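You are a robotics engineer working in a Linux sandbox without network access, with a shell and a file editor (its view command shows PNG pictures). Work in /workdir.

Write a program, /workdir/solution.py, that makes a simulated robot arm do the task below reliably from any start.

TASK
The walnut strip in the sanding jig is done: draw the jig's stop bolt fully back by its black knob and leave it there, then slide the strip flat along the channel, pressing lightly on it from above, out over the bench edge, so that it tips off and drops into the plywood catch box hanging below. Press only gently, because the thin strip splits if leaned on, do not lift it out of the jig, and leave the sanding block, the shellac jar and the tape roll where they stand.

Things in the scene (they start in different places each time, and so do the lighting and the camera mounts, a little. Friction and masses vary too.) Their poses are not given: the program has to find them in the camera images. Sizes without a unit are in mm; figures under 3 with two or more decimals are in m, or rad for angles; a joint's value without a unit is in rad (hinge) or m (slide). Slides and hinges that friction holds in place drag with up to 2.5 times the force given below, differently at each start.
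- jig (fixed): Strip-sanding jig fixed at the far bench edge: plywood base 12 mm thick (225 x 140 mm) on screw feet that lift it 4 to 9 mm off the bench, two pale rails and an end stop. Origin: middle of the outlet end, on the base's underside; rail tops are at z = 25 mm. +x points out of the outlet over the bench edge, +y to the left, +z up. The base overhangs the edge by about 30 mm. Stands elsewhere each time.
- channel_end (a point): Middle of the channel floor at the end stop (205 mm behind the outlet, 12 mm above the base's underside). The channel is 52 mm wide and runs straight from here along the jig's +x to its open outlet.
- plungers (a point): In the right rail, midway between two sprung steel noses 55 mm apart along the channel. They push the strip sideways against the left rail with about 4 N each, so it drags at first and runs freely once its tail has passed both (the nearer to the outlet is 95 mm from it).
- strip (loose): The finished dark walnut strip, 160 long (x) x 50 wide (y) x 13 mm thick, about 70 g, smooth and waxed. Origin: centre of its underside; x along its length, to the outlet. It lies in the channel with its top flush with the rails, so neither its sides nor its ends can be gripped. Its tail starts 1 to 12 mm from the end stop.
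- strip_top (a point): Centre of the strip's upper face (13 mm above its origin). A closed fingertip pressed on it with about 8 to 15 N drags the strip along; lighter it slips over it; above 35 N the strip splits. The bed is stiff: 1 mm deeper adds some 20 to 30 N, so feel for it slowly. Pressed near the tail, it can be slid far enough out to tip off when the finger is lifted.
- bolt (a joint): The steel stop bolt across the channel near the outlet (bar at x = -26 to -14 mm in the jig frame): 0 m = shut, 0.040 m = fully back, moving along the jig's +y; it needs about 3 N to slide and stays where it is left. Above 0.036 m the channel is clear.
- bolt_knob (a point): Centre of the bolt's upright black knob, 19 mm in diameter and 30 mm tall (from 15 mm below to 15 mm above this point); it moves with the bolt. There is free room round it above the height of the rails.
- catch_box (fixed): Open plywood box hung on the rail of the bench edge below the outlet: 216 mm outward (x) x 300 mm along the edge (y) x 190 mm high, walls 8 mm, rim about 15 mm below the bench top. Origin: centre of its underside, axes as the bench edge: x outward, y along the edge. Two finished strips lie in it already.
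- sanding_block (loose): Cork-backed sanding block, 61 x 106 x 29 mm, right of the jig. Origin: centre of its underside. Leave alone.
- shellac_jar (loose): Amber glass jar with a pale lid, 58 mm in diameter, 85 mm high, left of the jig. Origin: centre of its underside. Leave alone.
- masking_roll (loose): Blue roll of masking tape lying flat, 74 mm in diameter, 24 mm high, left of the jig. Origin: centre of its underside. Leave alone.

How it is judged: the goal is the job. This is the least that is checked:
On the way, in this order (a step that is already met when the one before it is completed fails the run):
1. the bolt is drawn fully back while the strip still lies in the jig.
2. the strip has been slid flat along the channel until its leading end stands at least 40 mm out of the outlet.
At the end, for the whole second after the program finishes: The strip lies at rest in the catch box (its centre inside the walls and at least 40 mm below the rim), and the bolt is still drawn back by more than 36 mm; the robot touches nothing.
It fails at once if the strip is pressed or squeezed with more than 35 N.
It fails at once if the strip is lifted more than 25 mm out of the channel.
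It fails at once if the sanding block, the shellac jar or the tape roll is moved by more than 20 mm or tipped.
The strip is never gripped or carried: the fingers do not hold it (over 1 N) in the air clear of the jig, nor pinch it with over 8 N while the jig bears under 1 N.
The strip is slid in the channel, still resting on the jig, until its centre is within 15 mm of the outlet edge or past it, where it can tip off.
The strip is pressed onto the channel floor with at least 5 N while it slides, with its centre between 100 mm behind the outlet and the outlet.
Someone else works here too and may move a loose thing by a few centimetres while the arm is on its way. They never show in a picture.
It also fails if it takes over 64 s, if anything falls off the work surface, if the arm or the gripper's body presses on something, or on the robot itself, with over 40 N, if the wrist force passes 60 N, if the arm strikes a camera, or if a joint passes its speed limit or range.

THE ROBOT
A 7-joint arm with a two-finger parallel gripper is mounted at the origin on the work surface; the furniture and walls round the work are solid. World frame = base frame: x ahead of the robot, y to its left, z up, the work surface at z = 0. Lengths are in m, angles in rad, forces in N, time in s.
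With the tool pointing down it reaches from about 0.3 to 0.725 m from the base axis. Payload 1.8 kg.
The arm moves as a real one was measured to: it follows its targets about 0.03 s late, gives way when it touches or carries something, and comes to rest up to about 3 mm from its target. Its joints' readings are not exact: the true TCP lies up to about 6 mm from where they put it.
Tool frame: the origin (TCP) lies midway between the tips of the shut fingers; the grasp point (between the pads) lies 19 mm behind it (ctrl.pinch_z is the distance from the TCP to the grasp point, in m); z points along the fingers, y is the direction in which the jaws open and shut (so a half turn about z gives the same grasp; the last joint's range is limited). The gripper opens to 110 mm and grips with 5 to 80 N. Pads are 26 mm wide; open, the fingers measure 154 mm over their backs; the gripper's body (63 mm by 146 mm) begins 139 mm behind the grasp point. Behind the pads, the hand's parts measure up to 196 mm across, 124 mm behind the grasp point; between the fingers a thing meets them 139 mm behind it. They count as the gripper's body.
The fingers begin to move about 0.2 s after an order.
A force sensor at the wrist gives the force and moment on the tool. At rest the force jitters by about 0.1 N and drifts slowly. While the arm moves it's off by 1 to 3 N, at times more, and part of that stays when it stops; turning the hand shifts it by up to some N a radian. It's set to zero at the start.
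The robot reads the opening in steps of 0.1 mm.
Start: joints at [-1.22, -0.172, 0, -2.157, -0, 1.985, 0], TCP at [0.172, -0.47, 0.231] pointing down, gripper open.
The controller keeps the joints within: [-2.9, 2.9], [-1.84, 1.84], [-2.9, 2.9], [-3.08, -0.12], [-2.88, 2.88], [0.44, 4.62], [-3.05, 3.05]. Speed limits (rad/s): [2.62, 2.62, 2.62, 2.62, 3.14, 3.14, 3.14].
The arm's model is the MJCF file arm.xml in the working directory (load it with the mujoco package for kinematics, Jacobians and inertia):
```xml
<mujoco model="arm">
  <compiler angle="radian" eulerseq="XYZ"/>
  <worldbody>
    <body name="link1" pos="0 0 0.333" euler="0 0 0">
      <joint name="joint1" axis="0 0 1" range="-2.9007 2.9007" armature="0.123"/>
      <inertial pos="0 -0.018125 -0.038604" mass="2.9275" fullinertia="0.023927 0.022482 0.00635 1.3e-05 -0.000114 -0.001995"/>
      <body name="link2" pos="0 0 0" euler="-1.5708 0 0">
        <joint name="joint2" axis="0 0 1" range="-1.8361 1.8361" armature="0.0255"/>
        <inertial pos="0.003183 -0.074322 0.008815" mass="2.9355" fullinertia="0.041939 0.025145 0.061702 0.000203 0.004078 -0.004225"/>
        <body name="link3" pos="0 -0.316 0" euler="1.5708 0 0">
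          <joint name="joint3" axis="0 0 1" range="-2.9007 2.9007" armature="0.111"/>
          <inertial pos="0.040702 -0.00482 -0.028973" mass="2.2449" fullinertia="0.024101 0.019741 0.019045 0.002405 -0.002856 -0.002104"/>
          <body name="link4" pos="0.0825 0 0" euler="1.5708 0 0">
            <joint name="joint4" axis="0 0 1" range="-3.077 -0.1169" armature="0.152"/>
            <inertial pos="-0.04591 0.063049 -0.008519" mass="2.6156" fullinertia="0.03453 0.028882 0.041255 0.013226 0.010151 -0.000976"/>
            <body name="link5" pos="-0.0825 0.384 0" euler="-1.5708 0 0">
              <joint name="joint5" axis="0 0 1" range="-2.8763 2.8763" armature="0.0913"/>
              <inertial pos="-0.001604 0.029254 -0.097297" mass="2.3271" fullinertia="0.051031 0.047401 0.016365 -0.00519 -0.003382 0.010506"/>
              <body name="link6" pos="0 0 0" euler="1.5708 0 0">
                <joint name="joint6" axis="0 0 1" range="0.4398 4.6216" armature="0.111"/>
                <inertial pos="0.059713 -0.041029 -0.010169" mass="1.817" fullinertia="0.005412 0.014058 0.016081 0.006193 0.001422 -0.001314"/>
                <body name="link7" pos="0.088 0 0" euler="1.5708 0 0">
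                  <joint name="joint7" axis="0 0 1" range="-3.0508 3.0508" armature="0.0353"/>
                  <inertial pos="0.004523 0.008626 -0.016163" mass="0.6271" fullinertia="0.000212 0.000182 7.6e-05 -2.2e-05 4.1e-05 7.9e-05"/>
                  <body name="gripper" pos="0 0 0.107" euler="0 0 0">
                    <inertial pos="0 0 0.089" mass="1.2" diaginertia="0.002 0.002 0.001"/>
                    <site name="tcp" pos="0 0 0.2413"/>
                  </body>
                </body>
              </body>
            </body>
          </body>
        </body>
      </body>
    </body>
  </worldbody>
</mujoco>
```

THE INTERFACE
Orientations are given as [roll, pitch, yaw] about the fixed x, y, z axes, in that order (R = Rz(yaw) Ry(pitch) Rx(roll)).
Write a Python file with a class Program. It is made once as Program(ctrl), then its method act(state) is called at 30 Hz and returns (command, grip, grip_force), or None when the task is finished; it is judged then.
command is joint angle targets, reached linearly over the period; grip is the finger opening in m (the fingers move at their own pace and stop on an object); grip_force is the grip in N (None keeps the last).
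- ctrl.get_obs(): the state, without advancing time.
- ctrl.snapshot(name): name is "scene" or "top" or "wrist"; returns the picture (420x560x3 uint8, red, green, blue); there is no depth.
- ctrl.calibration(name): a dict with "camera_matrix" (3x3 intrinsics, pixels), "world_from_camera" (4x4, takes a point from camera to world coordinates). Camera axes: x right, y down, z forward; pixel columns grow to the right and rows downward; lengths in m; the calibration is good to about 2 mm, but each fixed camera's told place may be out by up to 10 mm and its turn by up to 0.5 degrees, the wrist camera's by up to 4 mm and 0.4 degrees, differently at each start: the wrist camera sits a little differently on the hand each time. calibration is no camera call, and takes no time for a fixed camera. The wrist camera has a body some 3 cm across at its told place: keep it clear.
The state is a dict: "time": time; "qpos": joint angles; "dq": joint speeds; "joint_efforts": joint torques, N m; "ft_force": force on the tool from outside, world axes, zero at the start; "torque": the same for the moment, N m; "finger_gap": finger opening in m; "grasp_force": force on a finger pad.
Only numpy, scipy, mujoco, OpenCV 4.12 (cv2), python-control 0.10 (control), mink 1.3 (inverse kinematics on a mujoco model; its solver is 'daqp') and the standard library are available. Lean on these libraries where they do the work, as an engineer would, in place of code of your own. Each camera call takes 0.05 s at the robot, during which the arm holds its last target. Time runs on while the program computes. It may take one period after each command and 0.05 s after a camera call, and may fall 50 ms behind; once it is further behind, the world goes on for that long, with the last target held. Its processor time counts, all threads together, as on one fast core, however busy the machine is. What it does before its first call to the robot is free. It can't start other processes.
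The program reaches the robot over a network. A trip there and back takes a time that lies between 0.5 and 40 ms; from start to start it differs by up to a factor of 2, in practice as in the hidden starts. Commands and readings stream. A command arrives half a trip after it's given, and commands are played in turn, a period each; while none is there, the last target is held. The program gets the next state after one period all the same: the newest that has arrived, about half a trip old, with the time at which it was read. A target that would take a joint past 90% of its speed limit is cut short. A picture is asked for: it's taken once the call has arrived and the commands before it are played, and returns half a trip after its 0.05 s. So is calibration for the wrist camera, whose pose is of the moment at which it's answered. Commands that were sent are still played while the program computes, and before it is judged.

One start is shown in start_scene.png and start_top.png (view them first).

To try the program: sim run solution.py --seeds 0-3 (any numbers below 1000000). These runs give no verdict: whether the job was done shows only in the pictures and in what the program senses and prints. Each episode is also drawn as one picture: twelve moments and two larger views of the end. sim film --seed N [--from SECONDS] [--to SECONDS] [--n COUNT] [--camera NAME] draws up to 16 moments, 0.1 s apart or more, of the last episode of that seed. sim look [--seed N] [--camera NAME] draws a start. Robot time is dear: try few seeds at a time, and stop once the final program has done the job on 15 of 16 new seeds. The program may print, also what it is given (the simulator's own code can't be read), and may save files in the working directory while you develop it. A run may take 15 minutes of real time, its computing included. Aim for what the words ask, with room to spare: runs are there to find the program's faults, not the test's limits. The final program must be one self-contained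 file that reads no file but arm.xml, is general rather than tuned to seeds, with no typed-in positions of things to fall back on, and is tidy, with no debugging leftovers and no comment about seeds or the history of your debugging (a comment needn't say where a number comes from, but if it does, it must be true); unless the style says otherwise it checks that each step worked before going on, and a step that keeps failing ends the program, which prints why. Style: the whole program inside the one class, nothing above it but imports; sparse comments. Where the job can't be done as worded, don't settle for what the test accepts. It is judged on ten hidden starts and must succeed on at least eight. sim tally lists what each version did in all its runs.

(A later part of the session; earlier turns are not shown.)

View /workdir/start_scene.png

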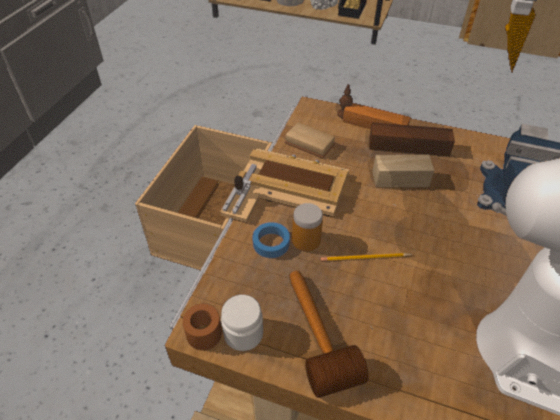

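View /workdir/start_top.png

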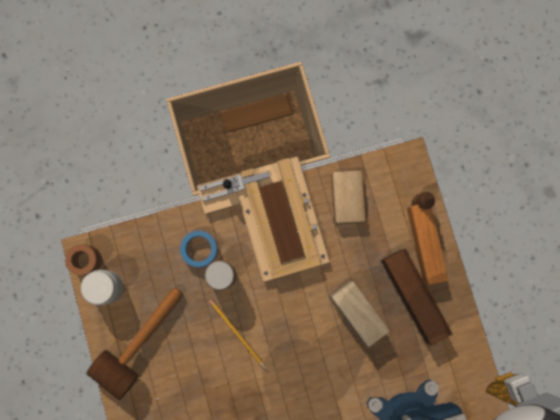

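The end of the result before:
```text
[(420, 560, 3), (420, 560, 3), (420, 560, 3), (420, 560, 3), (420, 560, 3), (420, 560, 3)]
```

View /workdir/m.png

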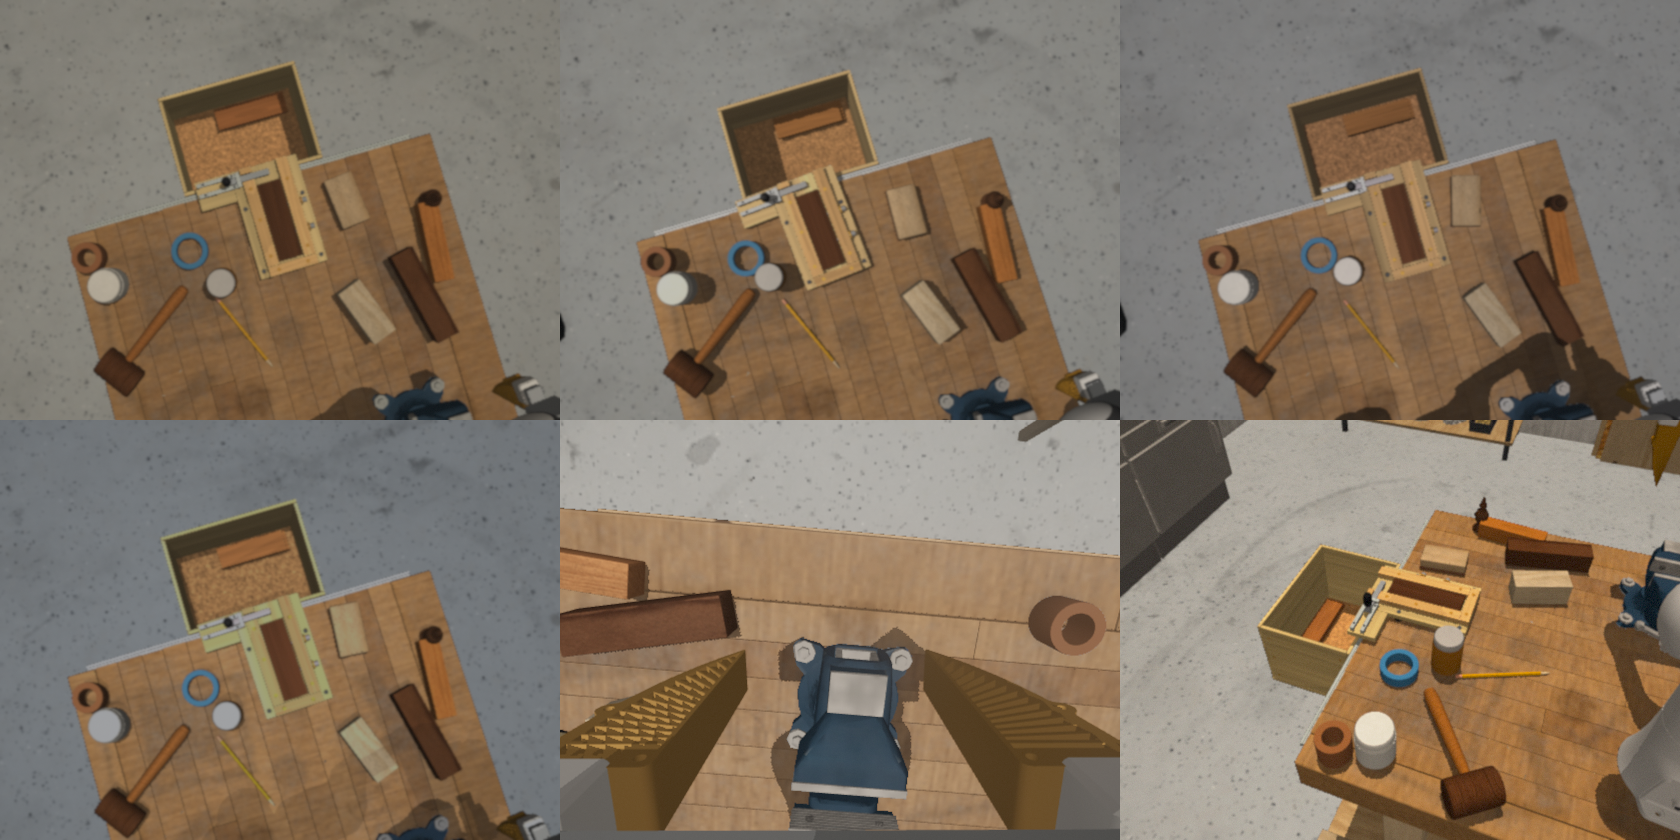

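```bash
cd /workdir; mkdir -p d; cat > p0.py <<'E'
import numpy as np, pickle, time, mujoco
class Program:
    def __init__(s,c):
        np.set_printoptions(precision=4,suppress=True)
        D={}
        for n in ['top','scene','wrist']:
            D[n]=(c.snapshot(n),c.calibration(n)); print(n,D[n][1])
        D['o']=c.get_obs(); print(D['o'],c.pinch_z,[a for a in dir(c) if a[0]!='_'])
        m=mujoco.MjModel.from_xml_path('arm.xml');d=mujoco.MjData(m);d.qpos[:]=D['o']['qpos'];mujoco.mj_forward(m,d)
        T=np.eye(4);T[:3,:3]=d.site_xmat[0].reshape(3,3);T[:3,3]=d.site_xpos[0]
        print(T,np.linalg.inv(T)@D['wrist'][1]['world_from_camera'])
        pickle.dump(D,open(f'd/s_{time.time_ns()}.pkl','wb'))
    def act(s,st): return None
E
sim run p0.py --seeds 0-1; ls d
```

```text
seed 0: ran (1.58 s)
  peaks (forces smoothed over 0.04 s; joint_speed as a share of its limit): {'wrist_N': 0.06, 'joint_speed': 0.0}
  printed:
    top {'camera_matrix': array([[620.7795,   0.    , 266.7908],
           [  0.    , 620.7795, 215.5982],
           [  0.    ,   0.    ,   1.    ]]), 'world_from_camera': array([[-0.0002, -0.9955,  0.0951,  0.4421],
           [-1.    ,  0.    , -0.0014, -0.0445],
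           [ 0.0014, -0.0951, -0.9955,  1.2722],
           [ 0.    ,  0.    ,  0.    ,  1.    ]])}
    scene {'camera_matrix': array([[483.2152,   0.    , 273.6071],
           [  0.    , 483.2152, 200.3811],
           [  0.    ,   0.    ,   1.    ]]), 'world_from_camera': array([[-0.843 , -0.3848,  0.3759,  0.131 ],
           [-0.5377,  0.6255, -0.5654,  0.5216],
           [-0.0176, -0.6788, -0.7342,  0.7372],
           [ 0.    ,  0.    ,  0.    ,  1.    ]])}
    wrist {'camera_matrix': array([[373.5125,   0.    , 274.8626],
           [  0.    , 373.5125, 209.1162],
           [  0.    ,   0.    ,   1.    ]]), 'world_from_camera': array([[-0.9393, -0.334 , -0.0781,  0.2   ],
           [-0.343 ,  0.9144,  0.215 , -0.539 ],
           [-0.0004,  0.2288, -0.9735,  0.4504],
           [ 0.    ,  0.    ,  0.    ,  1.    ]])}
    {'time': 0.2667, 'qpos': array([-1.22  , -0.1724,  0.    , -2.1589, -0.    ,  1.9845, -0.    ]), 'dq': array([ 0.0007, -0.0006, -0.0002, -0.0017, -0.0002, -0.0004,  0.0006]), 'joint_efforts': array([ -0.0132, -27.36  ,  -0.1299,  26.0233,   0.7298,   3.0049,
            -0.0821]), 'ft_force': array([-0.0177, -0.0064, -0.0493]), 'torque': array([ 0.0059,  0.0048, -0.0005]), 'grasp_force': 0.0, 'finger_gap': 0.11044799999999999} 0.0189 ['Unreachable', 'calibration', 'get_obs', 'pinch_z', 'snapshot']
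    [[ 0.3437 -0.9391 -0.0007  0.1715]
     [-0.9391 -0.3437  0.0019 -0.4686]
     [-0.002   0.     -1.      0.2304]
     [ 0.      0.      0.      1.    ]] [[-0.0007 -0.9739 -0.2268  0.0755]
     [ 1.     -0.0006 -0.0006 -0.0026]
     [ 0.0004 -0.2268  0.9739 -0.2202]
     [ 0.      0.      0.      1.    ]]
seed 1: ran (1.58 s)
  peaks (forces smoothed over 0.04 s; joint_speed as a share of its limit): {'wrist_N': 0.06, 'joint_speed': 0.0}
  printed:
    top {'camera_matrix': array([[620.7795,   0.    , 266.7908],
           [  0.    , 620.7795, 215.5982],
           [  0.    ,   0.    ,   1.    ]]), 'world_from_camera': array([[-0.0191, -0.9973,  0.0709,  0.4369],
           [-0.9998,  0.0189, -0.0039, -0.0537],
           [ 0.0026, -0.0709, -0.9975,  1.2645],
           [ 0.    ,  0.    ,  0.    ,  1.    ]])}
    scene {'camera_matrix': array([[483.2152,   0.    , 273.6071],
           [  0.    , 483.2152, 200.3811],
           [  0.    ,   0.    ,   1.    ]]), 'world_from_camera': array([[-0.81  , -0.4267,  0.4022,  0.1489],
           [-0.5864,  0.5962, -0.5484,  0.5412],
           [-0.0058, -0.68  , -0.7332,  0.736 ],
           [ 0.    ,  0.    ,  0.    ,  1.    ]])}
    wrist {'camera_matrix': array([[373.5125,   0.    , 274.8626],
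           [  0.    , 373.5125, 209.1162],
           [  0.    ,   0.    ,   1.    ]]), 'world_from_camera': array([[-0.9393, -0.334 , -0.0781,  0.2   ],
           [-0.343 ,  0.9144,  0.215 , -0.539 ],
           [-0.0004,  0.2288, -0.9735,  0.4504],
           [ 0.    ,  0.    ,  0.    ,  1.    ]])}
    {'time': 0.2667, 'qpos': array([-1.22  , -0.1724,  0.    , -2.1589, -0.    ,  1.9845, -0.    ]), 'dq': array([-0.    ,  0.    ,  0.0007,  0.0001,  0.0004, -0.0007, -0.0004]), 'joint_efforts': array([ -0.025 , -27.362 ,  -0.1316,  26.0117,   0.7421,   2.988 ,
            -0.0721]), 'ft_force': array([-0.0164,  0.0536, -0.0258]), 'torque': array([0.0025, 0.0043, 0.0034]), 'grasp_force': 0.0, 'finger_gap': 0.11044799999999999} 0.0189 ['Unreachable', 'calibration', 'get_obs', 'pinch_z', 'snapshot']
    [[ 0.3437 -0.9391 -0.0007  0.1715]
     [-0.9391 -0.3437  0.0019 -0.4686]
     [-0.002   0.     -1.      0.2304]
     [ 0.      0.      0.      1.    ]] [[-0.0008 -0.9739 -0.2268  0.0755]
     [ 1.     -0.0006 -0.0006 -0.0026]
     [ 0.0004 -0.2268  0.9739 -0.2202]
     [ 0.      0.      0.      1.    ]]
2 run
s_1799218690918630843.pkl
s_1799218695466872773.pkl
```

```bash
cd /workdir; cat > t1.py <<'E'
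import pickle,glob,cv2,numpy as np
out=[]
for f in sorted(glob.glob('d/s_*')):
    D=pickle.load(open(f,'rb'))
    row=[]
    for n in ['top','scene']:
        im,c=D[n];K=c['camera_matrix'];T=np.linalg.inv(c['world_from_camera'])
        r=.0006;A=np.array([[0,-r,.78],[-r,0,.22],[0,0,.031],[0,0,1]])
        H=K@T[:3]@A
        row.append(cv2.warpPerspective(im,H,(750,650),flags=cv2.INTER_CUBIC|cv2.WARP_INVERSE_MAP))
    out.append(np.hstack(row))
cv2.imwrite('m.png',np.vstack(out)[...,::-1])
E
python t1.py
```

View /workdir/m.png

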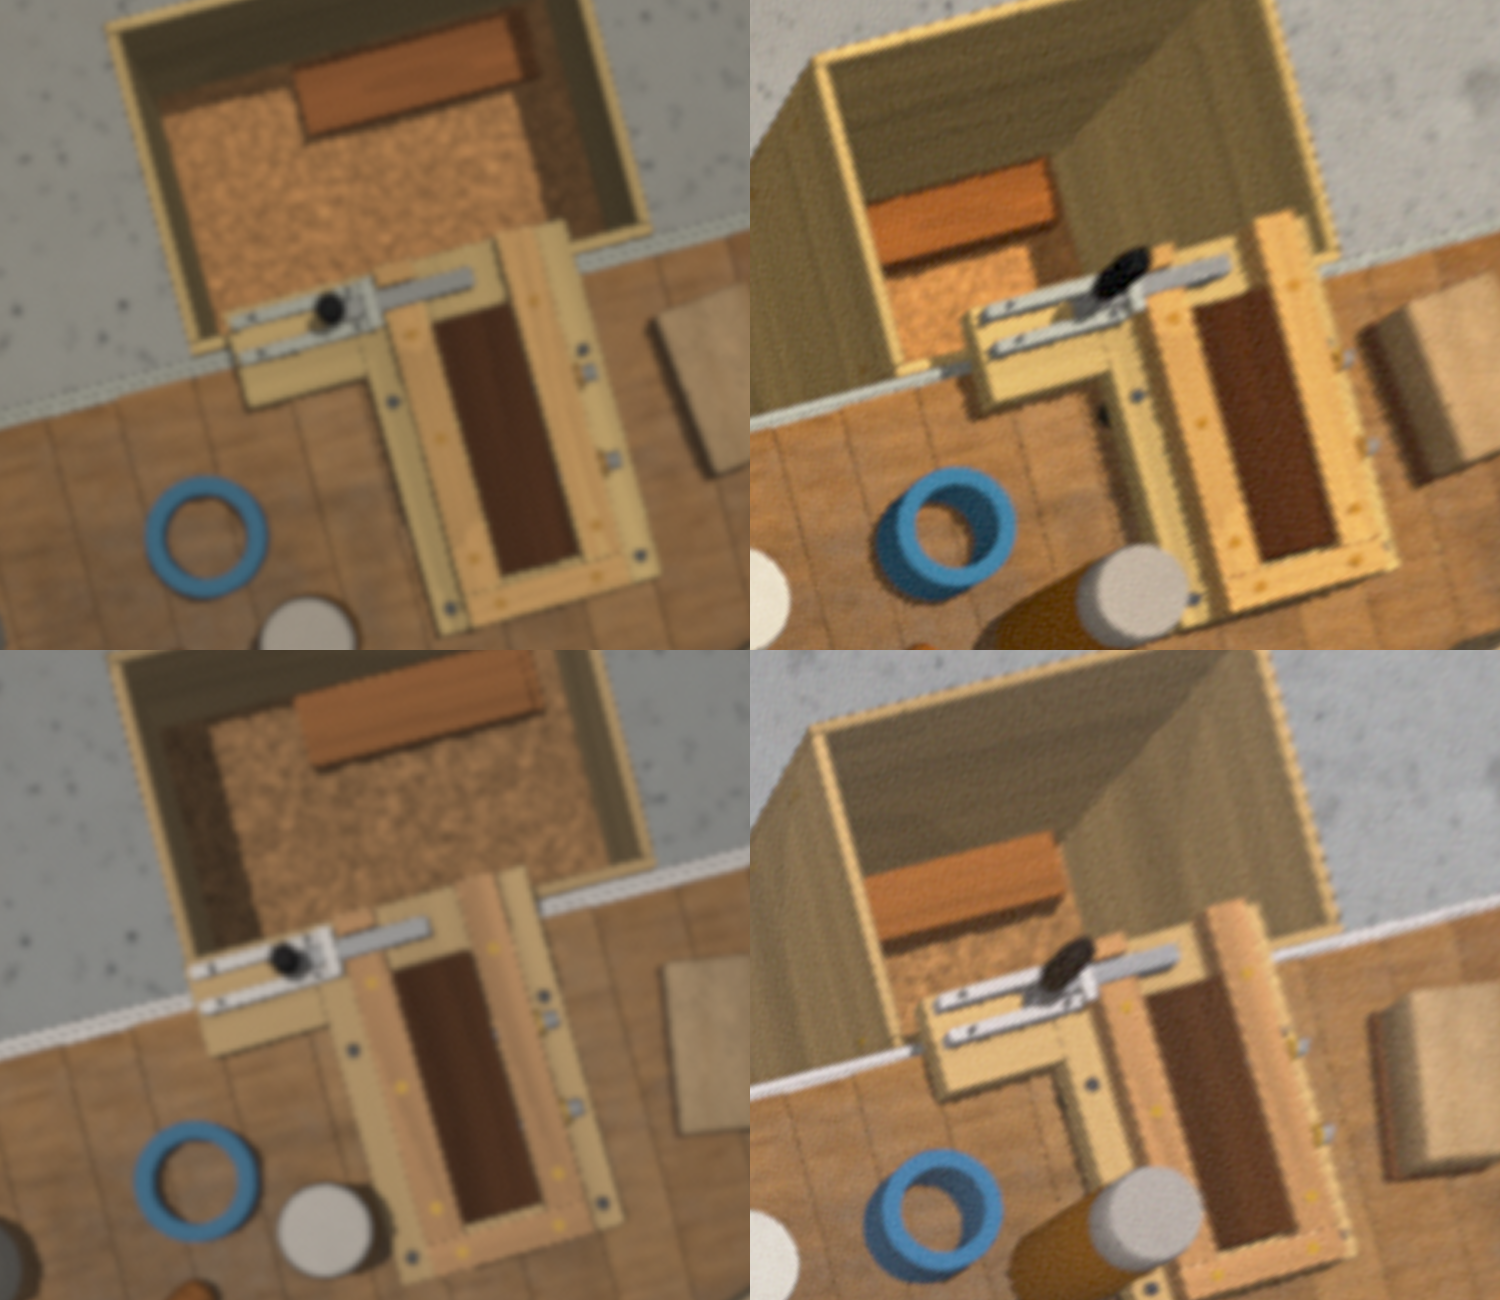

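```bash
cd /workdir; cat > base.txt <<'E'
import cv2
import mujoco
import numpy as np
from scipy.spatial.transform import Rotation


class Program:
    DT = 1 / 30
    def __init__(self, ctrl):
        cv2.setNumThreads(1)
        self.ctrl = ctrl
        self.model = mujoco.MjModel.from_xml_path("arm.xml")
        self.data = mujoco.MjData(self.model)
        self.state = ctrl.get_obs()
        self.q = np.array(self.state["qpos"])
        self.pos, rot = self.fk(self.q)
        self.yaw = np.arctan2(rot[1, 0], rot[0, 0])
        self.grip, self.grip_force = 0.11, 20.0
        self.steps = self.run()

    def act(self, state):
        self.state = state
        try:
            next(self.steps)
        except StopIteration:
            return None
        return self.q.copy(), self.grip, self.grip_force

    def fk(self, q):
        self.data.qpos[:] = q
        mujoco.mj_kinematics(self.model, self.data)
        return self.data.site_xpos[0].copy(), self.data.site_xmat[0].reshape(3, 3).copy()

    def aim(self, pos, yaw=None):
        self.pos = np.array(pos, float)
        self.yaw = self.yaw if yaw is None else yaw
        goal = Rotation.from_euler("xyz", [np.pi, 0, self.yaw]).as_matrix()
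        jac = np.zeros((6, 7))
        q = self.q.copy()
        for _ in range(4):
            p, rot = self.fk(q)
            mujoco.mj_comPos(self.model, self.data)
            mujoco.mj_jacSite(self.model, self.data, jac[:3], jac[3:], 0)
            err = np.r_[self.pos - p, Rotation.from_matrix(goal @ rot.T).as_rotvec(), -q[2]]
            q += np.linalg.solve(np.vstack([jac, np.eye(7)[2]]), err)
        self.q = q

    def move(self, pos, yaw=None, speed=0.25):
        p0, y0 = self.pos.copy(), self.yaw
        yaw = y0 if yaw is None else yaw
        n = int(max(1.9*np.linalg.norm(pos - p0) / speed, 1.9*abs(yaw - y0) / 1.2, 0.4) / self.DT)
        for i in range(1, n + 1):
            u = i / n
            s = u**3 * (10 - 15 * u + 6 * u * u)
            self.aim(p0 + s * (pos - p0), y0 + s * (yaw - y0))
            yield

    def wait(self, t):
        for _ in range(round(t / self.DT)):
            yield

    def view(self, name):
        image = self.ctrl.snapshot(name)
        cal = self.ctrl.calibration(name)
        return image, cal["camera_matrix"] @ np.linalg.inv(cal["world_from_camera"])[:3]

    @staticmethod
    def flatten(view, centre, yaw, size, res):
        image, proj = view
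        c, s = np.cos(yaw), np.sin(yaw)
        nx, ny = (2 * round(v / res / 2) + 1 for v in size)
        grid = np.zeros((4, 3))
        grid[:2, :2] = res * np.array([[c, -s], [s, c]])
        grid[:, 2] = [*centre, 1]
        grid[:2, 2] -= grid[:2, :2] @ [nx // 2, ny // 2]
        flat = cv2.warpPerspective(image, proj @ grid, (nx, ny), flags=cv2.INTER_LINEAR | cv2.WARP_INVERSE_MAP)
        return flat, grid[:3]

    def search(self, view):
        grey = np.log(cv2.cvtColor(view[0], cv2.COLOR_RGB2GRAY).astype(np.float32) + 8)
        best = (-9,)
        for yaw in np.radians(np.arange(-60, 61, 4)):
            flat, grid = self.flatten((grey, view[1]), [0.52, 0, 0.0315], yaw, (0.6, 0.7), 0.004)
            box = lambda w, h, dx, dy: np.roll(cv2.blur(flat, (w, h)), (-dy, -dx), (0, 1))
            rim = np.min([box(17, 3, dx, dy) for dx in (-9, 9) for dy in (-9, 9)] + [box(3, 11, -24, 0), box(3,11,22,0)], 0)
            core = np.max([box(19, 5, dx, dy) for dx in (-9, 9) for dy in (-3, 3)], 0)
            score = cv2.blur(rim - core,(3,3))
            r, c = np.unravel_index(score.argmax(), score.shape)
            if score[r, c] > best[0]:
                best = score[r, c], grid @ [c, r, 1], yaw
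        return best
E
cat > t2.py <<'E'
import pickle,glob,cv2,numpy as np,time
exec(open('base.txt').read())
P=Program.__new__(Program)
for f in sorted(glob.glob('d/s_*')):
    D=pickle.load(open(f,'rb'))
    for n in ['top','scene']:
        im,c=D[n];t=time.time()
        print(P.search((im,c['camera_matrix']@np.linalg.inv(c['world_from_camera'])[:3])),time.time()-t)
E
python t2.py
(cat base.txt; cat <<'E'
    def run(self):
        import pickle,time
        L=[]
        def snap(n='wrist'):
            L.append((n,self.view(n),self.fk(self.state['qpos']),self.pos.copy(),self.yaw,dict(self.state)))
            print(n,self.state['time'],self.pos.round(4),(self.fk(self.state['qpos'])[0]-self.pos).round(4),self.state['ft_force'].round(2),self.state['finger_gap'])
        snap('top');snap('scene')
        sc,c,yaw=self.search(L[0][1]);print(sc,c,yaw)
        R=Rotation.from_euler('z',yaw).as_matrix()
        yield from self.move(self.pos+[0,0,.03])
        yield from self.move(c+R@[0.04,0.03,0.12],yaw,0.5)
        yield from self.wait(.5); snap()
        yield from self.move(c+R@[0.10,0.075,0.12],yaw)
        yield from self.wait(.5); snap()
        self.grip=.05
        yield from self.move(c+R@[0.10,0.075,0.06],yaw)
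        yield from self.wait(.5); snap()
        yield from self.move(c+R@[0.0,0.0,0.06],yaw)
        yield from self.wait(.5); snap()
        self.grip=0
        yield from self.move(c+R@[-0.055,0.0,0.02],yaw)
        yield from self.wait(.5); snap(); snap('scene')
        pickle.dump(L,open(f'd/w_{time.time_ns()}.pkl','wb'))
E
) > p1.py
```

```text
(np.float32(0.78771365), array([ 0.51898071, -0.08351623,  0.0315    ]), np.float64(0.2792526803190927)) 0.18748950958251953
(np.float32(0.7265358), array([ 0.5239283 , -0.08625873,  0.0315    ]), np.float64(0.2792526803190927)) 0.13260173797607422
(np.float32(0.7204308), array([ 0.5200555 , -0.05824085,  0.0315    ]), np.float64(0.2792526803190927)) 0.12825822830200195
(np.float32(0.61821973), array([ 0.50357277, -0.058806  ,  0.0315    ]), np.float64(0.2792526803190927)) 0.14641261100769043
```

```bash
cd /workdir; sim run p1.py --seeds 2; python -c "
import pickle,glob,cv2,numpy as np
L=pickle.load(open(sorted(glob.glob('d/w_*'))[-1],'rb'))
I=[l[1][0] for l in L[2:]]
cv2.imwrite('m.png',np.vstack([np.hstack(I[:3]),np.hstack(I[3:])])[...,::-1])"
```

View /workdir/m.png

```text
seed 2: ran (10.1 s, 0.06 s of it while the program computed)
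  peaks (forces smoothed over 0.04 s; joint_speed as a share of its limit): {'wrist_N': 5.4, 'joint_speed': 0.41}
  printed:
    top 0.0 [ 0.1715 -0.4686  0.2304] [0. 0. 0.] [0. 0. 0.] 0.11044799999999999
    scene 0.0 [ 0.1715 -0.4686  0.2304] [0. 0. 0.] [0. 0. 0.] 0.11044799999999999
    0.72911 [ 0.51864572 -0.04306003  0.0315    ] 0.3490658503988659
    wrist 3.5917 [ 0.546  -0.0012  0.1515] [-0.001  -0.     -0.0007] [ 0.01 -0.03  0.01] 0.11003199999999999
    wrist 4.7917 [0.587  0.0616 0.1515] [-0.0001 -0.0001 -0.0007] [ 0.04  0.06 -0.09] 0.11003199999999999
    wrist 5.8583 [0.587  0.0616 0.0915] [-0.001  -0.0002 -0.0017] [-0.34 -0.15 -0.1 ] 0.050024
    wrist 7.425 [ 0.5186 -0.0431  0.0915] [-0.001   0.0003 -0.0003] [-0.2   0.18 -0.  ] 0.050024
    wrist 8.5583 [ 0.467  -0.0619  0.0515] [-0.0005  0.     -0.0003] [ 0.08  0.08 -0.03] 0.000416
    scene 8.5583 [ 0.467  -0.0619  0.0515] [-0.0005  0.     -0.0003] [ 0.08  0.08 -0.03] 0.000416
seed 2 drawn, picture: /workdir/pics/film_3_2.png
1 run
```

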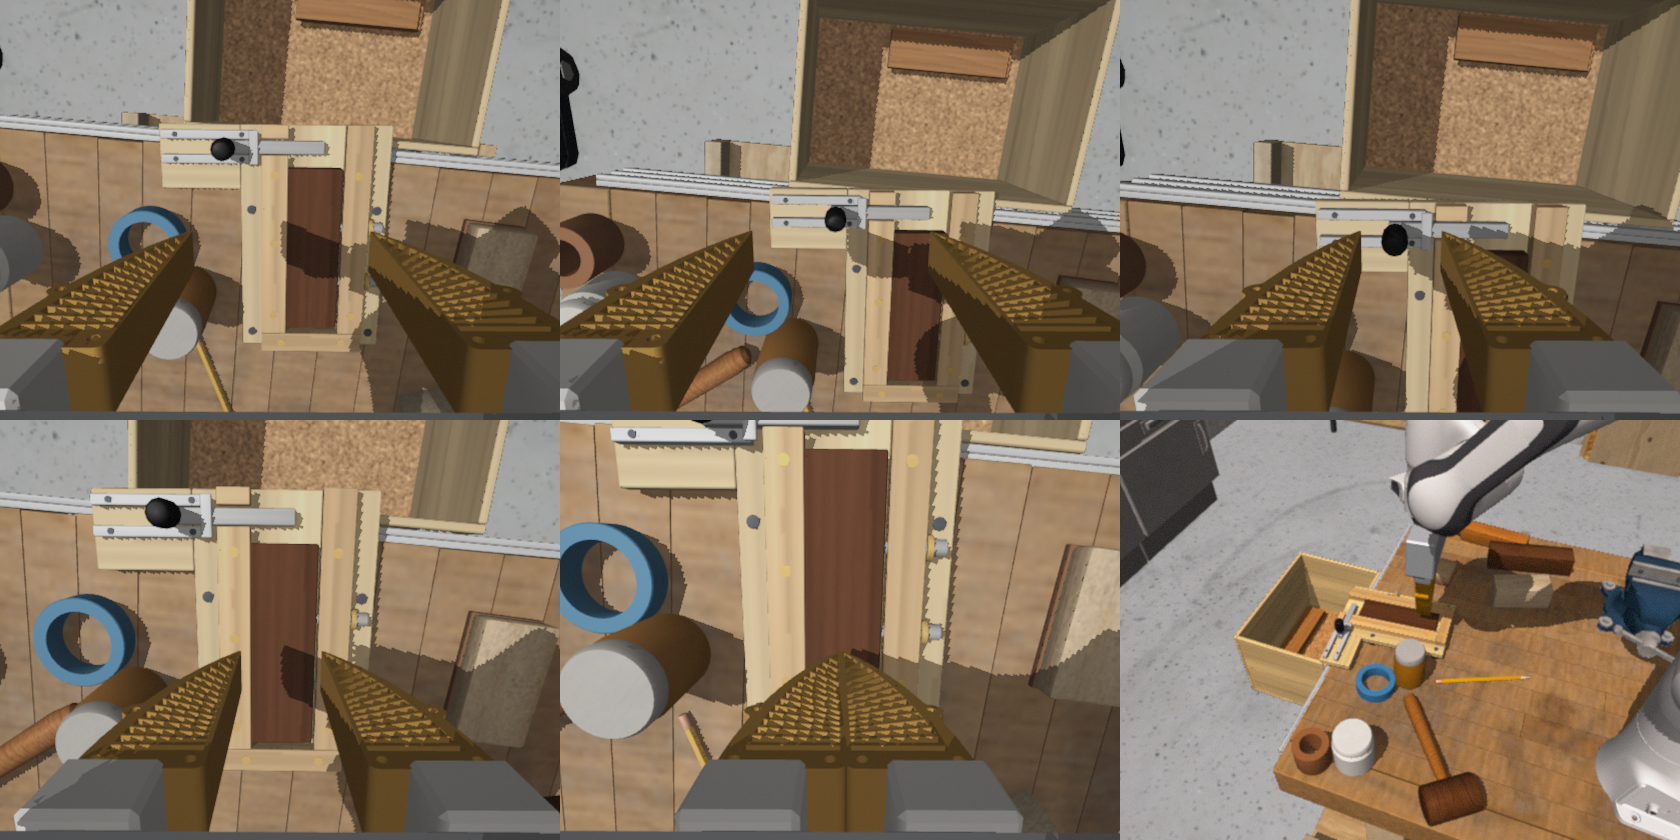

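```bash
cd /workdir; cat > t3.py <<'E'
import pickle,glob,cv2,numpy as np,time
exec(open('base.txt').read())
P=Program.__new__(Program)
L=pickle.load(open(sorted(glob.glob('d/w_*'))[-1],'rb'))
c=np.array([ 0.51864572,-0.04306003,0.0315]);yaw=.349
R=Rotation.from_euler('z',yaw).as_matrix()
rows=[]
for i in [2,5]:
    f,g=P.flatten(L[i][1],c+R@[0.01,.04,0],yaw,(.3,.24),.0005)
    x=f.astype(np.float32)+4
    a=np.clip(np.log(x[...,0]/x[...,1])*400,0,255).astype(np.uint8)
    b=np.clip(np.log(x[...,1])*100-300,0,255).astype(np.uint8)
    rows.append(np.hstack([f,np.dstack([a]*3),np.dstack([b]*3)]))
cv2.imwrite('m.png',np.vstack(rows)[...,::-1])
K=[];A=[]
for i in [0,1,2,3,4,5]:
    im,pr=L[i][1]
    p=pr@np.r_[c+R@[.105,.085,.015],1];u,v=(p[:2]/p[2]).astype(int)
    cr=im[v-30:v+30,u-30:u+30];K.append(cv2.resize(cr,None,fx=5,fy=5,interpolation=cv2.INTER_CUBIC))
    m=cv2.morphologyEx((cr.max(2)<45).astype(np.uint8),cv2.MORPH_OPEN,np.ones((3,3)));yy,xx=np.nonzero(m)
    uu,vv=xx.mean()+u-30,yy.mean()+v-30;print(uu,vv,m.sum())
    if i>1:A+=[pr[0]-uu*pr[2],pr[1]-vv*pr[2]]
A=np.array(A);X=np.linalg.lstsq(A[:,:3],-A[:,3],rcond=None)[0];print(X,R.T@(X-c),A@np.r_[X,1])
cv2.imwrite('k.png',np.hstack(K)[...,::-1])
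E
python t3.py
```

View /workdir/m.png

View /workdir/k.png

```text
205.9310344827586 197.58620689655172 29
219.30769230769232 205.52747252747253 91
224.8566552901024 148.94197952218428 293
275.6733524355301 218.58452722063038 349
274.48943661971833 237.72007042253523 568
167.02385685884693 93.41153081510934 503
[0.57926384 0.06065029 0.04880861] [0.09242837 0.07672929 0.01730861] [-0.38769502 -0.02208229  0.10206699 -0.30452424  0.5018887  -0.02501776
 -0.21677883  0.35189036]
```

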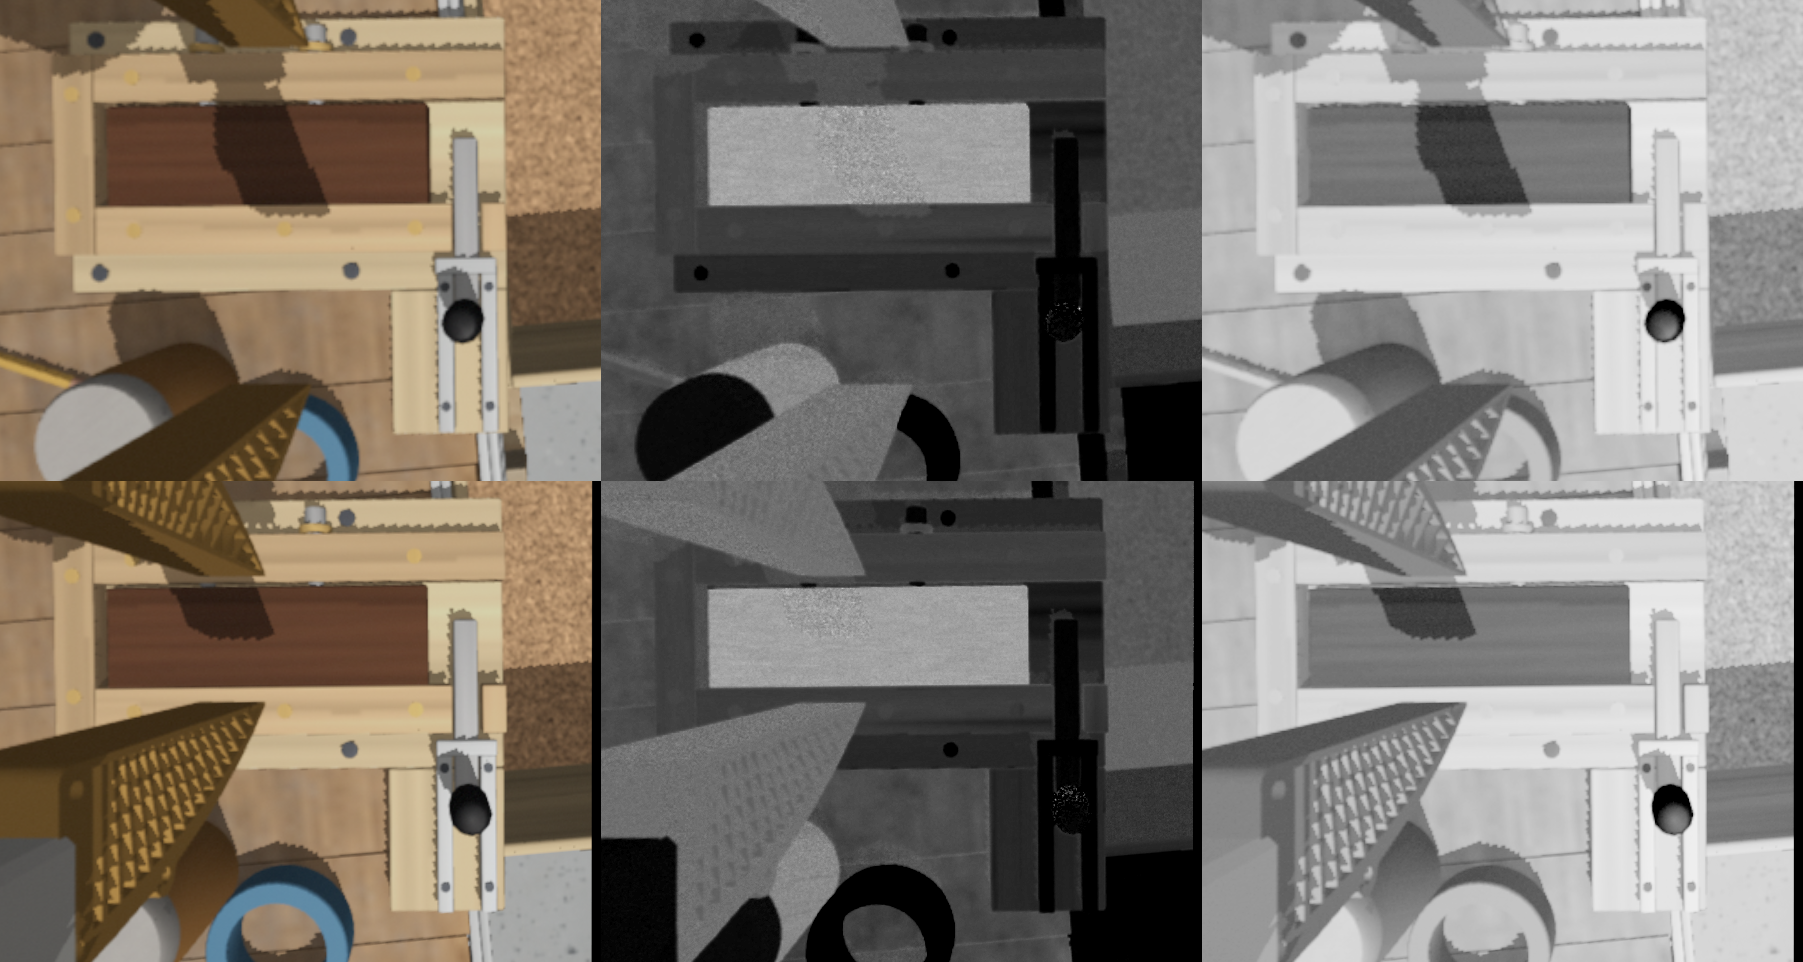

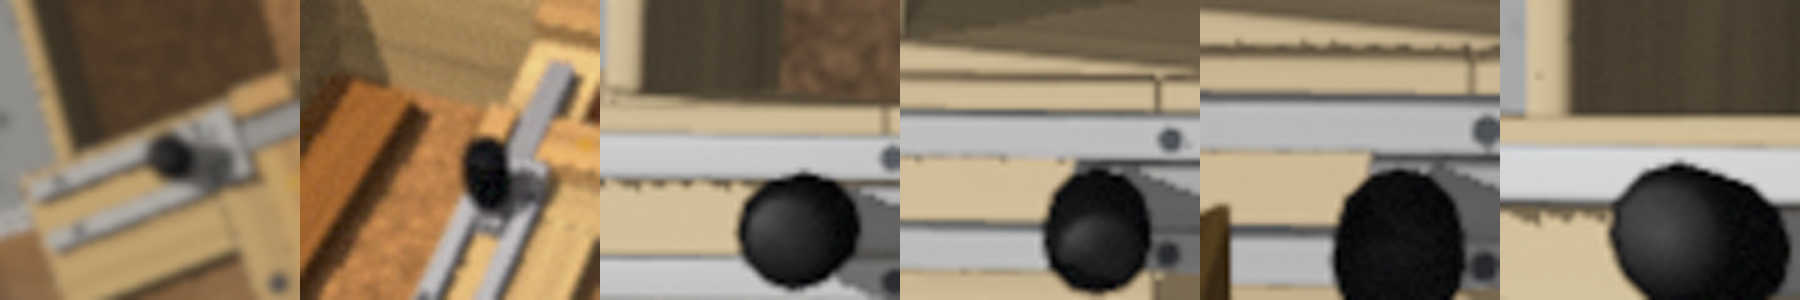

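```bash
cd /workdir; cat > solution.py <<'E'
import cv2
import mujoco
import numpy as np
from scipy.spatial.transform import Rotation


class Program:
    """Draws the jig's bolt back, then drags the strip out into the catch box.

    Jig coordinates: origin at the outlet, level with the rail tops and on the
    strip's centre line; x out of the outlet, y to the left, z up.
    """

    DT = 1 / 30
    TIME_LIMIT = 61.0
    RAIL_HEIGHT = 0.025 + 0.0065  # rails plus the mean lift of the feet
    STRIP_LENGTH, STRIP_WIDTH = 0.160, 0.050
    CHANNEL_LENGTH = 0.205
    KNOB_X, KNOB_Z, KNOB_DIAMETER = -0.020, 0.017, 0.019
    BOLT_TRAVEL, BOLT_CLEAR = 0.040, 0.0375
    LOOKOUT = (-0.055, 0.020, 0.110)
    STROKE_END = -0.028
    OPEN = 0.110

    class Failure(Exception):
        pass

    def __init__(self, ctrl):
        cv2.setNumThreads(1)
        self.ctrl = ctrl
        self.model = mujoco.MjModel.from_xml_path("arm.xml")
        self.data = mujoco.MjData(self.model)
        self.state = ctrl.get_obs()
        self.q = np.array(self.state["qpos"], float)
        self.target, rot = self.kinematics(self.q)
        self.yaw = np.arctan2(rot[1, 0], rot[0, 0])
        self.grip, self.grip_force = self.OPEN, 15.0
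        self.tare = np.zeros(3)
        self.steps = self.run()

    def act(self, state):
        self.state = state
        try:
            next(self.steps)
        except StopIteration:
            return None
        return self.q.copy(), self.grip, self.grip_force

    # The job

    def run(self):
        self.origin = None
        try:
            yield from self.find_jig()
            yield from self.draw_bolt()
            yield from self.eject_strip()
            print("Done: the bolt is back and the strip is in the catch box.")
        except self.Failure as why:
            print(f"Stopped: {why}.")
            yield from self.rise(self.target[2] + 0.05)

    def find_jig(self):
        for camera in ("top", "scene"):
            found = self.search_strip(self.view(camera))
            if found is not None:
                break
        else:
            raise self.Failure("the strip is not seen by the fixed cameras")
        self.set_jig(*found)
        self.origin = self.world((self.CHANNEL_LENGTH - self.STRIP_LENGTH / 2, 0, 0))
        yield from self.move(np.r_[self.world(self.LOOKOUT)[:2], self.target[2]], 0.5, self.heading)
        for _ in range(3):
            view = yield from self.look()
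            if self.fit_jig(view):
                break
        else:
            raise self.Failure("the strip and the knob are not seen by the wrist camera")

        self.grip = 0.0
        yield from self.move(self.world((-0.075, 0.039, 0.011)), yaw=self.heading)
        if not (yield from self.touch(-0.011, 0.005)):
            raise self.Failure("the rail was not felt where it was seen")
        self.origin[2] = self.tcp()[2]
        yield from self.rise(self.origin[2] + 0.05)
        if not self.fit_jig(view):
            raise self.Failure("the felt height of the jig does not fit its picture")

    def draw_bolt(self):
        shut = knob = self.find_knob(self.last_view)
        for _ in range(3):
            yield from self.pull_knob(knob, shut[1] + self.BOLT_TRAVEL)
            knob = self.find_knob((yield from self.look()))
            if knob is None:
                raise self.Failure("the knob is no longer seen")
            if knob[1] - shut[1] > self.BOLT_CLEAR:
                self.knob_shut = shut
                return
        raise self.Failure("the bolt does not come fully back")

    def pull_knob(self, knob, y_back):
        # Offset to the left, so that the closing jaws never jam the bolt against its shut stop.
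        x, y = knob[0], min(knob[1] + 0.004, y_back - 0.004)
        self.grip = 0.046
        yield from self.move(self.world((x, y, 0.05)))
        yield from self.zero_force()
        if (yield from self.creep((0, 0, -1), 0.043, 0.03, 8.0)):
            return
        self.grip = 0.0
        yield from self.wait(1.0)
        if abs(self.state["finger_gap"] - self.KNOB_DIAMETER) < 0.005:
            fast = max(y_back - y - 0.010, 0.0)
            if not (yield from self.creep((0, 1, 0), fast, 0.025, 14.0)):
                yield from self.creep((0, 1, 0), 0.022, 0.007, 14.0)
            yield from self.creep((0, -1, 0), 0.003, 0.004, -6.0)
        self.grip = 0.046
        yield from self.wait(0.7)

    def eject_strip(self):
        before = self.last_view
        tail = self.find_tail(before)
        if tail is None:
            raise self.Failure("the strip is no longer in the channel")
        for press in (13.0, 15.0, 17.0):
            yield from self.drag_strip(tail, press)
            view = yield from self.look()
            tail = self.find_tail(view)
            if tail is None:
                break
        else:
            raise self.Failure("the strip does not leave the channel")
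        if not self.box_has_changed(before, view):
            raise self.Failure("the strip has left the channel but is not seen in the box")
        knob = self.find_knob(view)
        if knob is None or knob[1] - self.knob_shut[1] < self.BOLT_CLEAR:
            raise self.Failure("the strip is in the box but the bolt is not seen fully back")

    def drag_strip(self, tail, press):
        start = tail + 0.022
        stroke = self.STROKE_END - start
        speed = 0.022
        if stroke < 0.005:
            raise self.Failure("the strip hangs at the outlet with no room left to drag it")
        if self.state["time"] + stroke / speed + 7.5 > self.TIME_LIMIT:
            raise self.Failure("there is no time left to drag the strip")
        self.grip = 0.0
        yield from self.move(self.world((start, 0, 0.030)))
        yield from self.move(self.world((start, 0, 0.005)), 0.08)
        if not (yield from self.touch(-0.006, 0.003)):
            return
        for _ in range(round(2.5 / self.DT)):
            if self.force()[2] > press - 1.5:
                break
            yield from self.press_step(press, 0.0)
        done = v = 0.0
        while done < stroke:
            v = min(speed, v + 0.04 * self.DT, np.sqrt(0.08 * (stroke - done)) + 0.002)
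            done += v * self.DT
            if abs(self.force()[0]) > 25 or self.force()[2] > 28 or self.local(self.tcp())[2] < -0.006:
                break
            yield from self.press_step(press, v)
        yield from self.rise(self.origin[2] + 0.05)

    # Motion and touch

    def kinematics(self, q):
        self.data.qpos[:] = q
        mujoco.mj_kinematics(self.model, self.data)
        return self.data.site_xpos[0].copy(), self.data.site_xmat[0].reshape(3, 3).copy()

    def tcp(self):
        return self.kinematics(self.state["qpos"])[0]

    def set_jig(self, origin, heading):
        self.origin, self.heading = np.array(origin), heading
        self.axes = Rotation.from_euler("z", heading).as_matrix()

    def world(self, point):
        return self.origin + self.axes @ point

    def local(self, point):
        return self.axes.T @ (point - self.origin)

    def force(self):
        return self.axes.T @ (self.state["ft_force"] - self.tare)

    def aim(self, target):
        """Newton steps to the tool-down pose; joint 3 is held at zero."""
        self.target = np.array(target)
        goal = Rotation.from_euler("xyz", [np.pi, 0, self.yaw]).as_matrix()
        jac = np.eye(7)[[2] * 7]
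        for _ in range(3):
            pos, rot = self.kinematics(self.q)
            mujoco.mj_comPos(self.model, self.data)
            mujoco.mj_jacSite(self.model, self.data, jac[:3], jac[3:6], 0)
            turn = Rotation.from_matrix(goal @ rot.T).as_rotvec()
            self.q = self.q + np.linalg.solve(jac, np.r_[self.target - pos, turn, -self.q[2]])

    def move(self, goal, speed=0.25, yaw=None):
        start, yaw0 = self.target, self.yaw
        turn = 0.0 if yaw is None else yaw - yaw0
        duration = max(1.9 * np.linalg.norm(goal - start) / speed, 1.6 * abs(turn), 0.5)
        for u in np.linspace(0, 1, round(duration / self.DT) + 1)[1:]:
            s = u**3 * (10 - 15 * u + 6 * u**2)
            self.yaw = yaw0 + s * turn
            self.aim(start + s * (goal - start))
            yield

    def rise(self, height):
        if height > self.target[2] + 0.002:
            yield from self.move(np.r_[self.target[:2], height], 0.15)

    def wait(self, duration):
        for _ in range(round(duration / self.DT)):
            yield

    def zero_force(self):
        yield from self.wait(0.2)
        readings = []
        for _ in range(5):
            readings.append(self.state["ft_force"])
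            yield
        self.tare = np.mean(readings, axis=0)

    def creep(self, direction, distance, speed, limit):
        """Moves along a jig direction; True if the opposing force passed the limit."""
        direction = np.array(direction, float)
        for _ in range(round(distance / speed / self.DT)):
            if -self.force() @ direction > limit:
                return True
            self.aim(self.target + self.axes @ direction * speed * self.DT)
            yield
        return False

    def touch(self, lowest, speed):
        yield from self.zero_force()
        depth = self.local(self.target)[2] - lowest
        return (yield from self.creep((0, 0, -1), depth, speed, 4.0))

    def press_step(self, press, speed):
        lift = np.clip(0.00025 * (self.force()[2] - press), -0.003, 0.008)
        self.aim(self.target + self.axes @ (speed, 0, lift) * self.DT)
        yield

    def look(self):
        yield from self.rise(self.origin[2] + 0.05)
        self.grip = self.OPEN
        yield from self.move(self.world(self.LOOKOUT), yaw=self.heading)
        yield from self.wait(0.3)
        for _ in range(round(1.5 / self.DT)):
            if self.state["finger_gap"] > self.OPEN - 0.005:
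                break
            yield
        self.last_view = self.view("wrist")
        return self.last_view

    # Vision

    def view(self, camera):
        image = self.ctrl.snapshot(camera)
        cal = self.ctrl.calibration(camera)
        return image, cal["camera_matrix"] @ np.linalg.inv(cal["world_from_camera"])[:3]

    @staticmethod
    def flatten(view, origin, heading, xs, ys, step):
        """Resamples a view on a level plane: columns along x, rows along y."""
        image, projection = view
        axes = Rotation.from_euler("z", heading).as_matrix()[:, :2]
        grid = np.vstack([np.c_[step * axes, origin + axes @ (xs[0], ys[0])], (0, 0, 1)])
        size = tuple(round((hi - lo) / step) + 1 for lo, hi in (xs, ys))
        flat = cv2.warpPerspective(image, projection @ grid, size,
                                   flags=cv2.INTER_LINEAR | cv2.WARP_INVERSE_MAP)
        return flat, grid[:3]

    def jig_plane(self, view, z, xs, ys, step):
        return self.flatten(view, self.world((0, 0, z)), self.heading, xs, ys, step)

    @staticmethod
    def redness(image):
        """High on walnut, low on pale wood, and hardly changed by shadows."""
        rgb = cv2.GaussianBlur(image.astype(np.float32), (0, 0), 1.0) + 2
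        return np.log(rgb[..., 0] / rgb[..., 1])

    def search_strip(self, view):
        """Centre and heading of the best dark, strip-sized rectangle with a pale surround."""
        shade = np.log(cv2.cvtColor(view[0], cv2.COLOR_RGB2GRAY).astype(np.float32) + 8)
        red = self.redness(view[0])
        pale = cv2.merge([shade, -3 * red])
        best, found = 0.15, None
        for heading in np.radians(np.arange(-60, 61, 4)):
            flat, grid = self.flatten((pale, view[1]), np.array([0, 0, self.RAIL_HEIGHT]),
                                      heading, (0.2, 0.8), (-0.45, 0.45), 0.004)
            flat = flat[..., 0] + flat[..., 1]

            def patches(size, shifts):
                mean = cv2.blur(flat, size)
                return [np.roll(mean, (-dy, -dx), (0, 1)) for dx, dy in shifts]

            rails = patches((17, 3), [(dx, dy) for dx in (-9, 9) for dy in (-9, 9)])
            ends = patches((3, 11), [(-24, 0), (22, 0)])
            core = patches((19, 5), [(dx, dy) for dx in (-9, 9) for dy in (-3, 3)])
            score = cv2.blur(np.min(rails + ends, axis=0) - np.max(core, axis=0), (3, 3))
            _, peak, _, (col, row) = cv2.minMaxLoc(score)
            if peak > best:
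                best, found = peak, (grid @ (col, row, 1), heading)
        return found

    def fit_jig(self, view):
        """Takes the channel's line from the strip and the outlet's place from the knob."""
        step = 0.0005
        flat, grid = self.jig_plane(view, 0, (-0.235, 0.0), (-0.048, 0.048), step)
        red = self.redness(flat)
        walnut, pale = np.median(red[76:117, 140:320]), np.percentile(red[:, 140:320], 25)
        self.red_level = (walnut + pale) / 2
        self.black_level = 0.28 * np.percentile(flat.max(axis=2), 85)
        mask = cv2.morphologyEx(np.uint8(red > self.red_level), cv2.MORPH_OPEN, np.ones((13, 13)))
        outlines = cv2.findContours(mask, cv2.RETR_EXTERNAL, cv2.CHAIN_APPROX_NONE)[0]
        if not outlines:
            return False
        outline = max(outlines, key=cv2.contourArea)
        centre, sides, _ = cv2.minAreaRect(outline)
        if not np.allclose(step * np.sort(sides), (self.STRIP_WIDTH, self.STRIP_LENGTH), atol=0.010):
            return False
        points = outline[:, 0].astype(np.float32)
        points = points[np.abs(points[:, 0] - centre[0]) < 0.065 / step]
        lines = [cv2.fitLine(points[side], cv2.DIST_HUBER, 0, 0.01, 0.001).ravel()
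                 for side in (points[:, 1] < centre[1], points[:, 1] > centre[1])]
        dx, dy, col, row = np.mean(lines, axis=0)
        along = self.local(grid @ (col, row, 1))[0]
        self.set_jig(grid @ (col, row, 1), self.heading + np.arctan(dy / dx))
        self.origin = self.world((-along, 0, 0))
        knob = self.find_knob(view)
        if knob is None:
            return False
        self.origin = self.world((knob[0] - self.KNOB_X, 0, 0))
        return True

    def find_knob(self, view):
        step = 0.0005
        flat, grid = self.jig_plane(view, self.KNOB_Z, (-0.065, 0.025), (0.045, 0.150), step)
        black = np.uint8(flat.max(axis=2) < self.black_level)
        black = cv2.morphologyEx(black, cv2.MORPH_OPEN, np.ones((5, 5)))
        best, found = 0.4, None
        for outline in cv2.findContours(black, cv2.RETR_EXTERNAL, cv2.CHAIN_APPROX_NONE)[0]:
            hull = cv2.convexHull(outline)
            centre, sides, _ = cv2.minAreaRect(hull)
            misfit = np.abs(step * np.sort(sides) / self.KNOB_DIAMETER - (1.0, 1.15)).sum()
            if misfit < best:
                m = cv2.moments(hull)
                best, found = misfit, self.local(grid @ (m["m10"] / m["m00"], m["m01"] / m["m00"], 1))
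        return found

    def find_tail(self, view):
        """Jig x of the strip's tail, or None if the channel is empty."""
        step, run = 0.001, 12
        flat, _ = self.jig_plane(view, 0, (-self.CHANNEL_LENGTH - 0.005, -0.004), (-0.015, 0.015), step)
        walnut = np.median(self.redness(flat), axis=0) > self.red_level
        starts = np.flatnonzero(np.convolve(walnut, np.ones(run), "valid") == run)
        return -self.CHANNEL_LENGTH - 0.005 + step * starts[0] if starts.size else None

    def box_has_changed(self, before, after):
        """True if something at least the size of the strip's end has appeared in the box."""
        step = 0.002
        a, b = (self.jig_plane(view, -0.2, (-0.04, 0.19), (-0.18, 0.18), step)[0].astype(np.float32) + 8
                for view in (before, after))
        change = cv2.blur(np.log(a / b), (3, 3))
        mask = cv2.morphologyEx(np.uint8(np.abs(change).max(axis=2) > 0.2), cv2.MORPH_OPEN, np.ones((5, 5)))
        return mask.sum() * step**2 > 0.0006
E
cat > wrap.txt <<'E'

import pickle, time, sys
_P=Program
class Program(_P):
    def __init__(s,c):
        s.log=[];s.views=[];s.ev=[]
        super().__init__(c)
    def view(s,n):
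        v=super().view(n); s.views.append((n,v,s.state['time'])); return v
    def find_knob(s,v):
        r=super().find_knob(v); print('knob',s.state['time'],None if r is None else (r*1e3).round(1)); return r
    def find_tail(s,v):
        r=super().find_tail(v); print('tail',s.state['time'],r); return r
    def fit_jig(s,v):
        o=s.origin.copy();h=s.heading
        r=super().fit_jig(v); print('fit',r,o.round(4),round(h,3),'->',s.origin.round(4),round(s.heading,4),round(s.red_level,3),round(s.black_level)); return r
    def press_step(s,p,v):
        s.ev.append((s.state['time'],v,*s.force()))
        yield from super().press_step(p,v)
    def act(s,st):
        r=super().act(st)
        s.log.append([st['time'],*s.target,*s.tcp(),*st['ft_force'],*s.tare,st['finger_gap'],st['grasp_force']])
        if r is None:
            e=np.array(s.ev)
            if len(e): e=e[e[:,1]>0]; print('slide Fz min/mean/max',e[:,4].min().round(1),e[:,4].mean().round(1),e[:,4].max().round(1),'Fx',e[:,2].min().round(1),'Fy',abs(e[:,3]).max().round(1))
            pickle.dump(dict(log=np.array(s.log),views=s.views,origin=s.origin,heading=s.heading,red=s.red_level,black=s.black_level),open(f'd/r_{time.time_ns()}.pkl','wb'))
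        return r
E
cat > plot.py <<'E'
import pickle,glob,sys,cv2,numpy as np
from scipy.spatial.transform import Rotation
fs=sorted(glob.glob('d/r_*'))[-int(sys.argv[1]):]
rows=[]
for f in fs:
    D=pickle.load(open(f,'rb'));L=D['log'];R=Rotation.from_euler('z',D['heading']).as_matrix()
    t=L[:,0];F=(L[:,7:10]-L[:,10:13])@R;c=(L[:,1:4]-D['origin'])@R*1e3;p=(L[:,4:7]-D['origin'])@R*1e3
    im=np.full((400,1700,3),255,np.uint8);X=lambda t:(t-4)/(L[-1,0]-4)*1700
    for v in range(-20,31,5): cv2.line(im,(0,240-v*8),(1700,240-v*8),(220,)*3);cv2.putText(im,str(v),(0,240-v*8),0,.4,(0,0,0))
    for s in range(4,64,2): cv2.putText(im,str(s),(int(X(s)),395),0,.4,(0,0,0))
    for y,col in [(F[:,0],(0,0,255)),(F[:,1],(0,160,0)),(F[:,2],(255,0,0)),(c[:,2]*3,(200,0,200)),(p[:,2]*3,(0,0,0)),(L[:,13]*200,(0,180,220))]:
        cv2.polylines(im,[np.c_[X(t),240-8*y].astype(np.int32)],False,col,1,cv2.LINE_AA)
    rows.append(im)
cv2.imwrite('m.png',np.vstack(rows))
E
cat > t4.py <<'E'
import pickle,glob,time,numpy as np
from solution import Program
P=Program.__new__(Program)
L=pickle.load(open(sorted(glob.glob('d/w_*'))[-1],'rb'))
print(P.search_strip(L[1][1]));t=time.time();f=P.search_strip(L[0][1]);print(f,time.time()-t)
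P.set_jig(*f);P.origin=P.world((.125,0,0))
for i in (2,2,5): print(P.fit_jig(L[i][1]),P.origin,P.heading,P.red_level,P.black_level,P.find_knob(L[i][1]),P.find_tail(L[i][1]))
E
python t4.py
```

```text
(array([ 0.50373736, -0.02736179,  0.0315    ]), np.float64(0.3490658503988659))
(array([ 0.51809531, -0.04341948,  0.0315    ]), np.float64(0.3490658503988659)) 0.14072608947753906
True [ 0.62488098 -0.00908036  0.0315    ] 0.33668300221058484 0.28437358 56.00000000000001 [-0.01994513  0.08137845  0.017     ] -0.19799999999999998
True [ 0.62491123 -0.00905872  0.0315    ] 0.33633896539419833 0.28535366 55.720000000000006 [-0.01998431  0.08135592  0.017     ] -0.19799999999999998
True [ 0.62542921 -0.00837092  0.0315    ] 0.335883831951897 0.28674087 56.28000000000001 [-0.01992058  0.08198447  0.017     ] -0.19799999999999998
```

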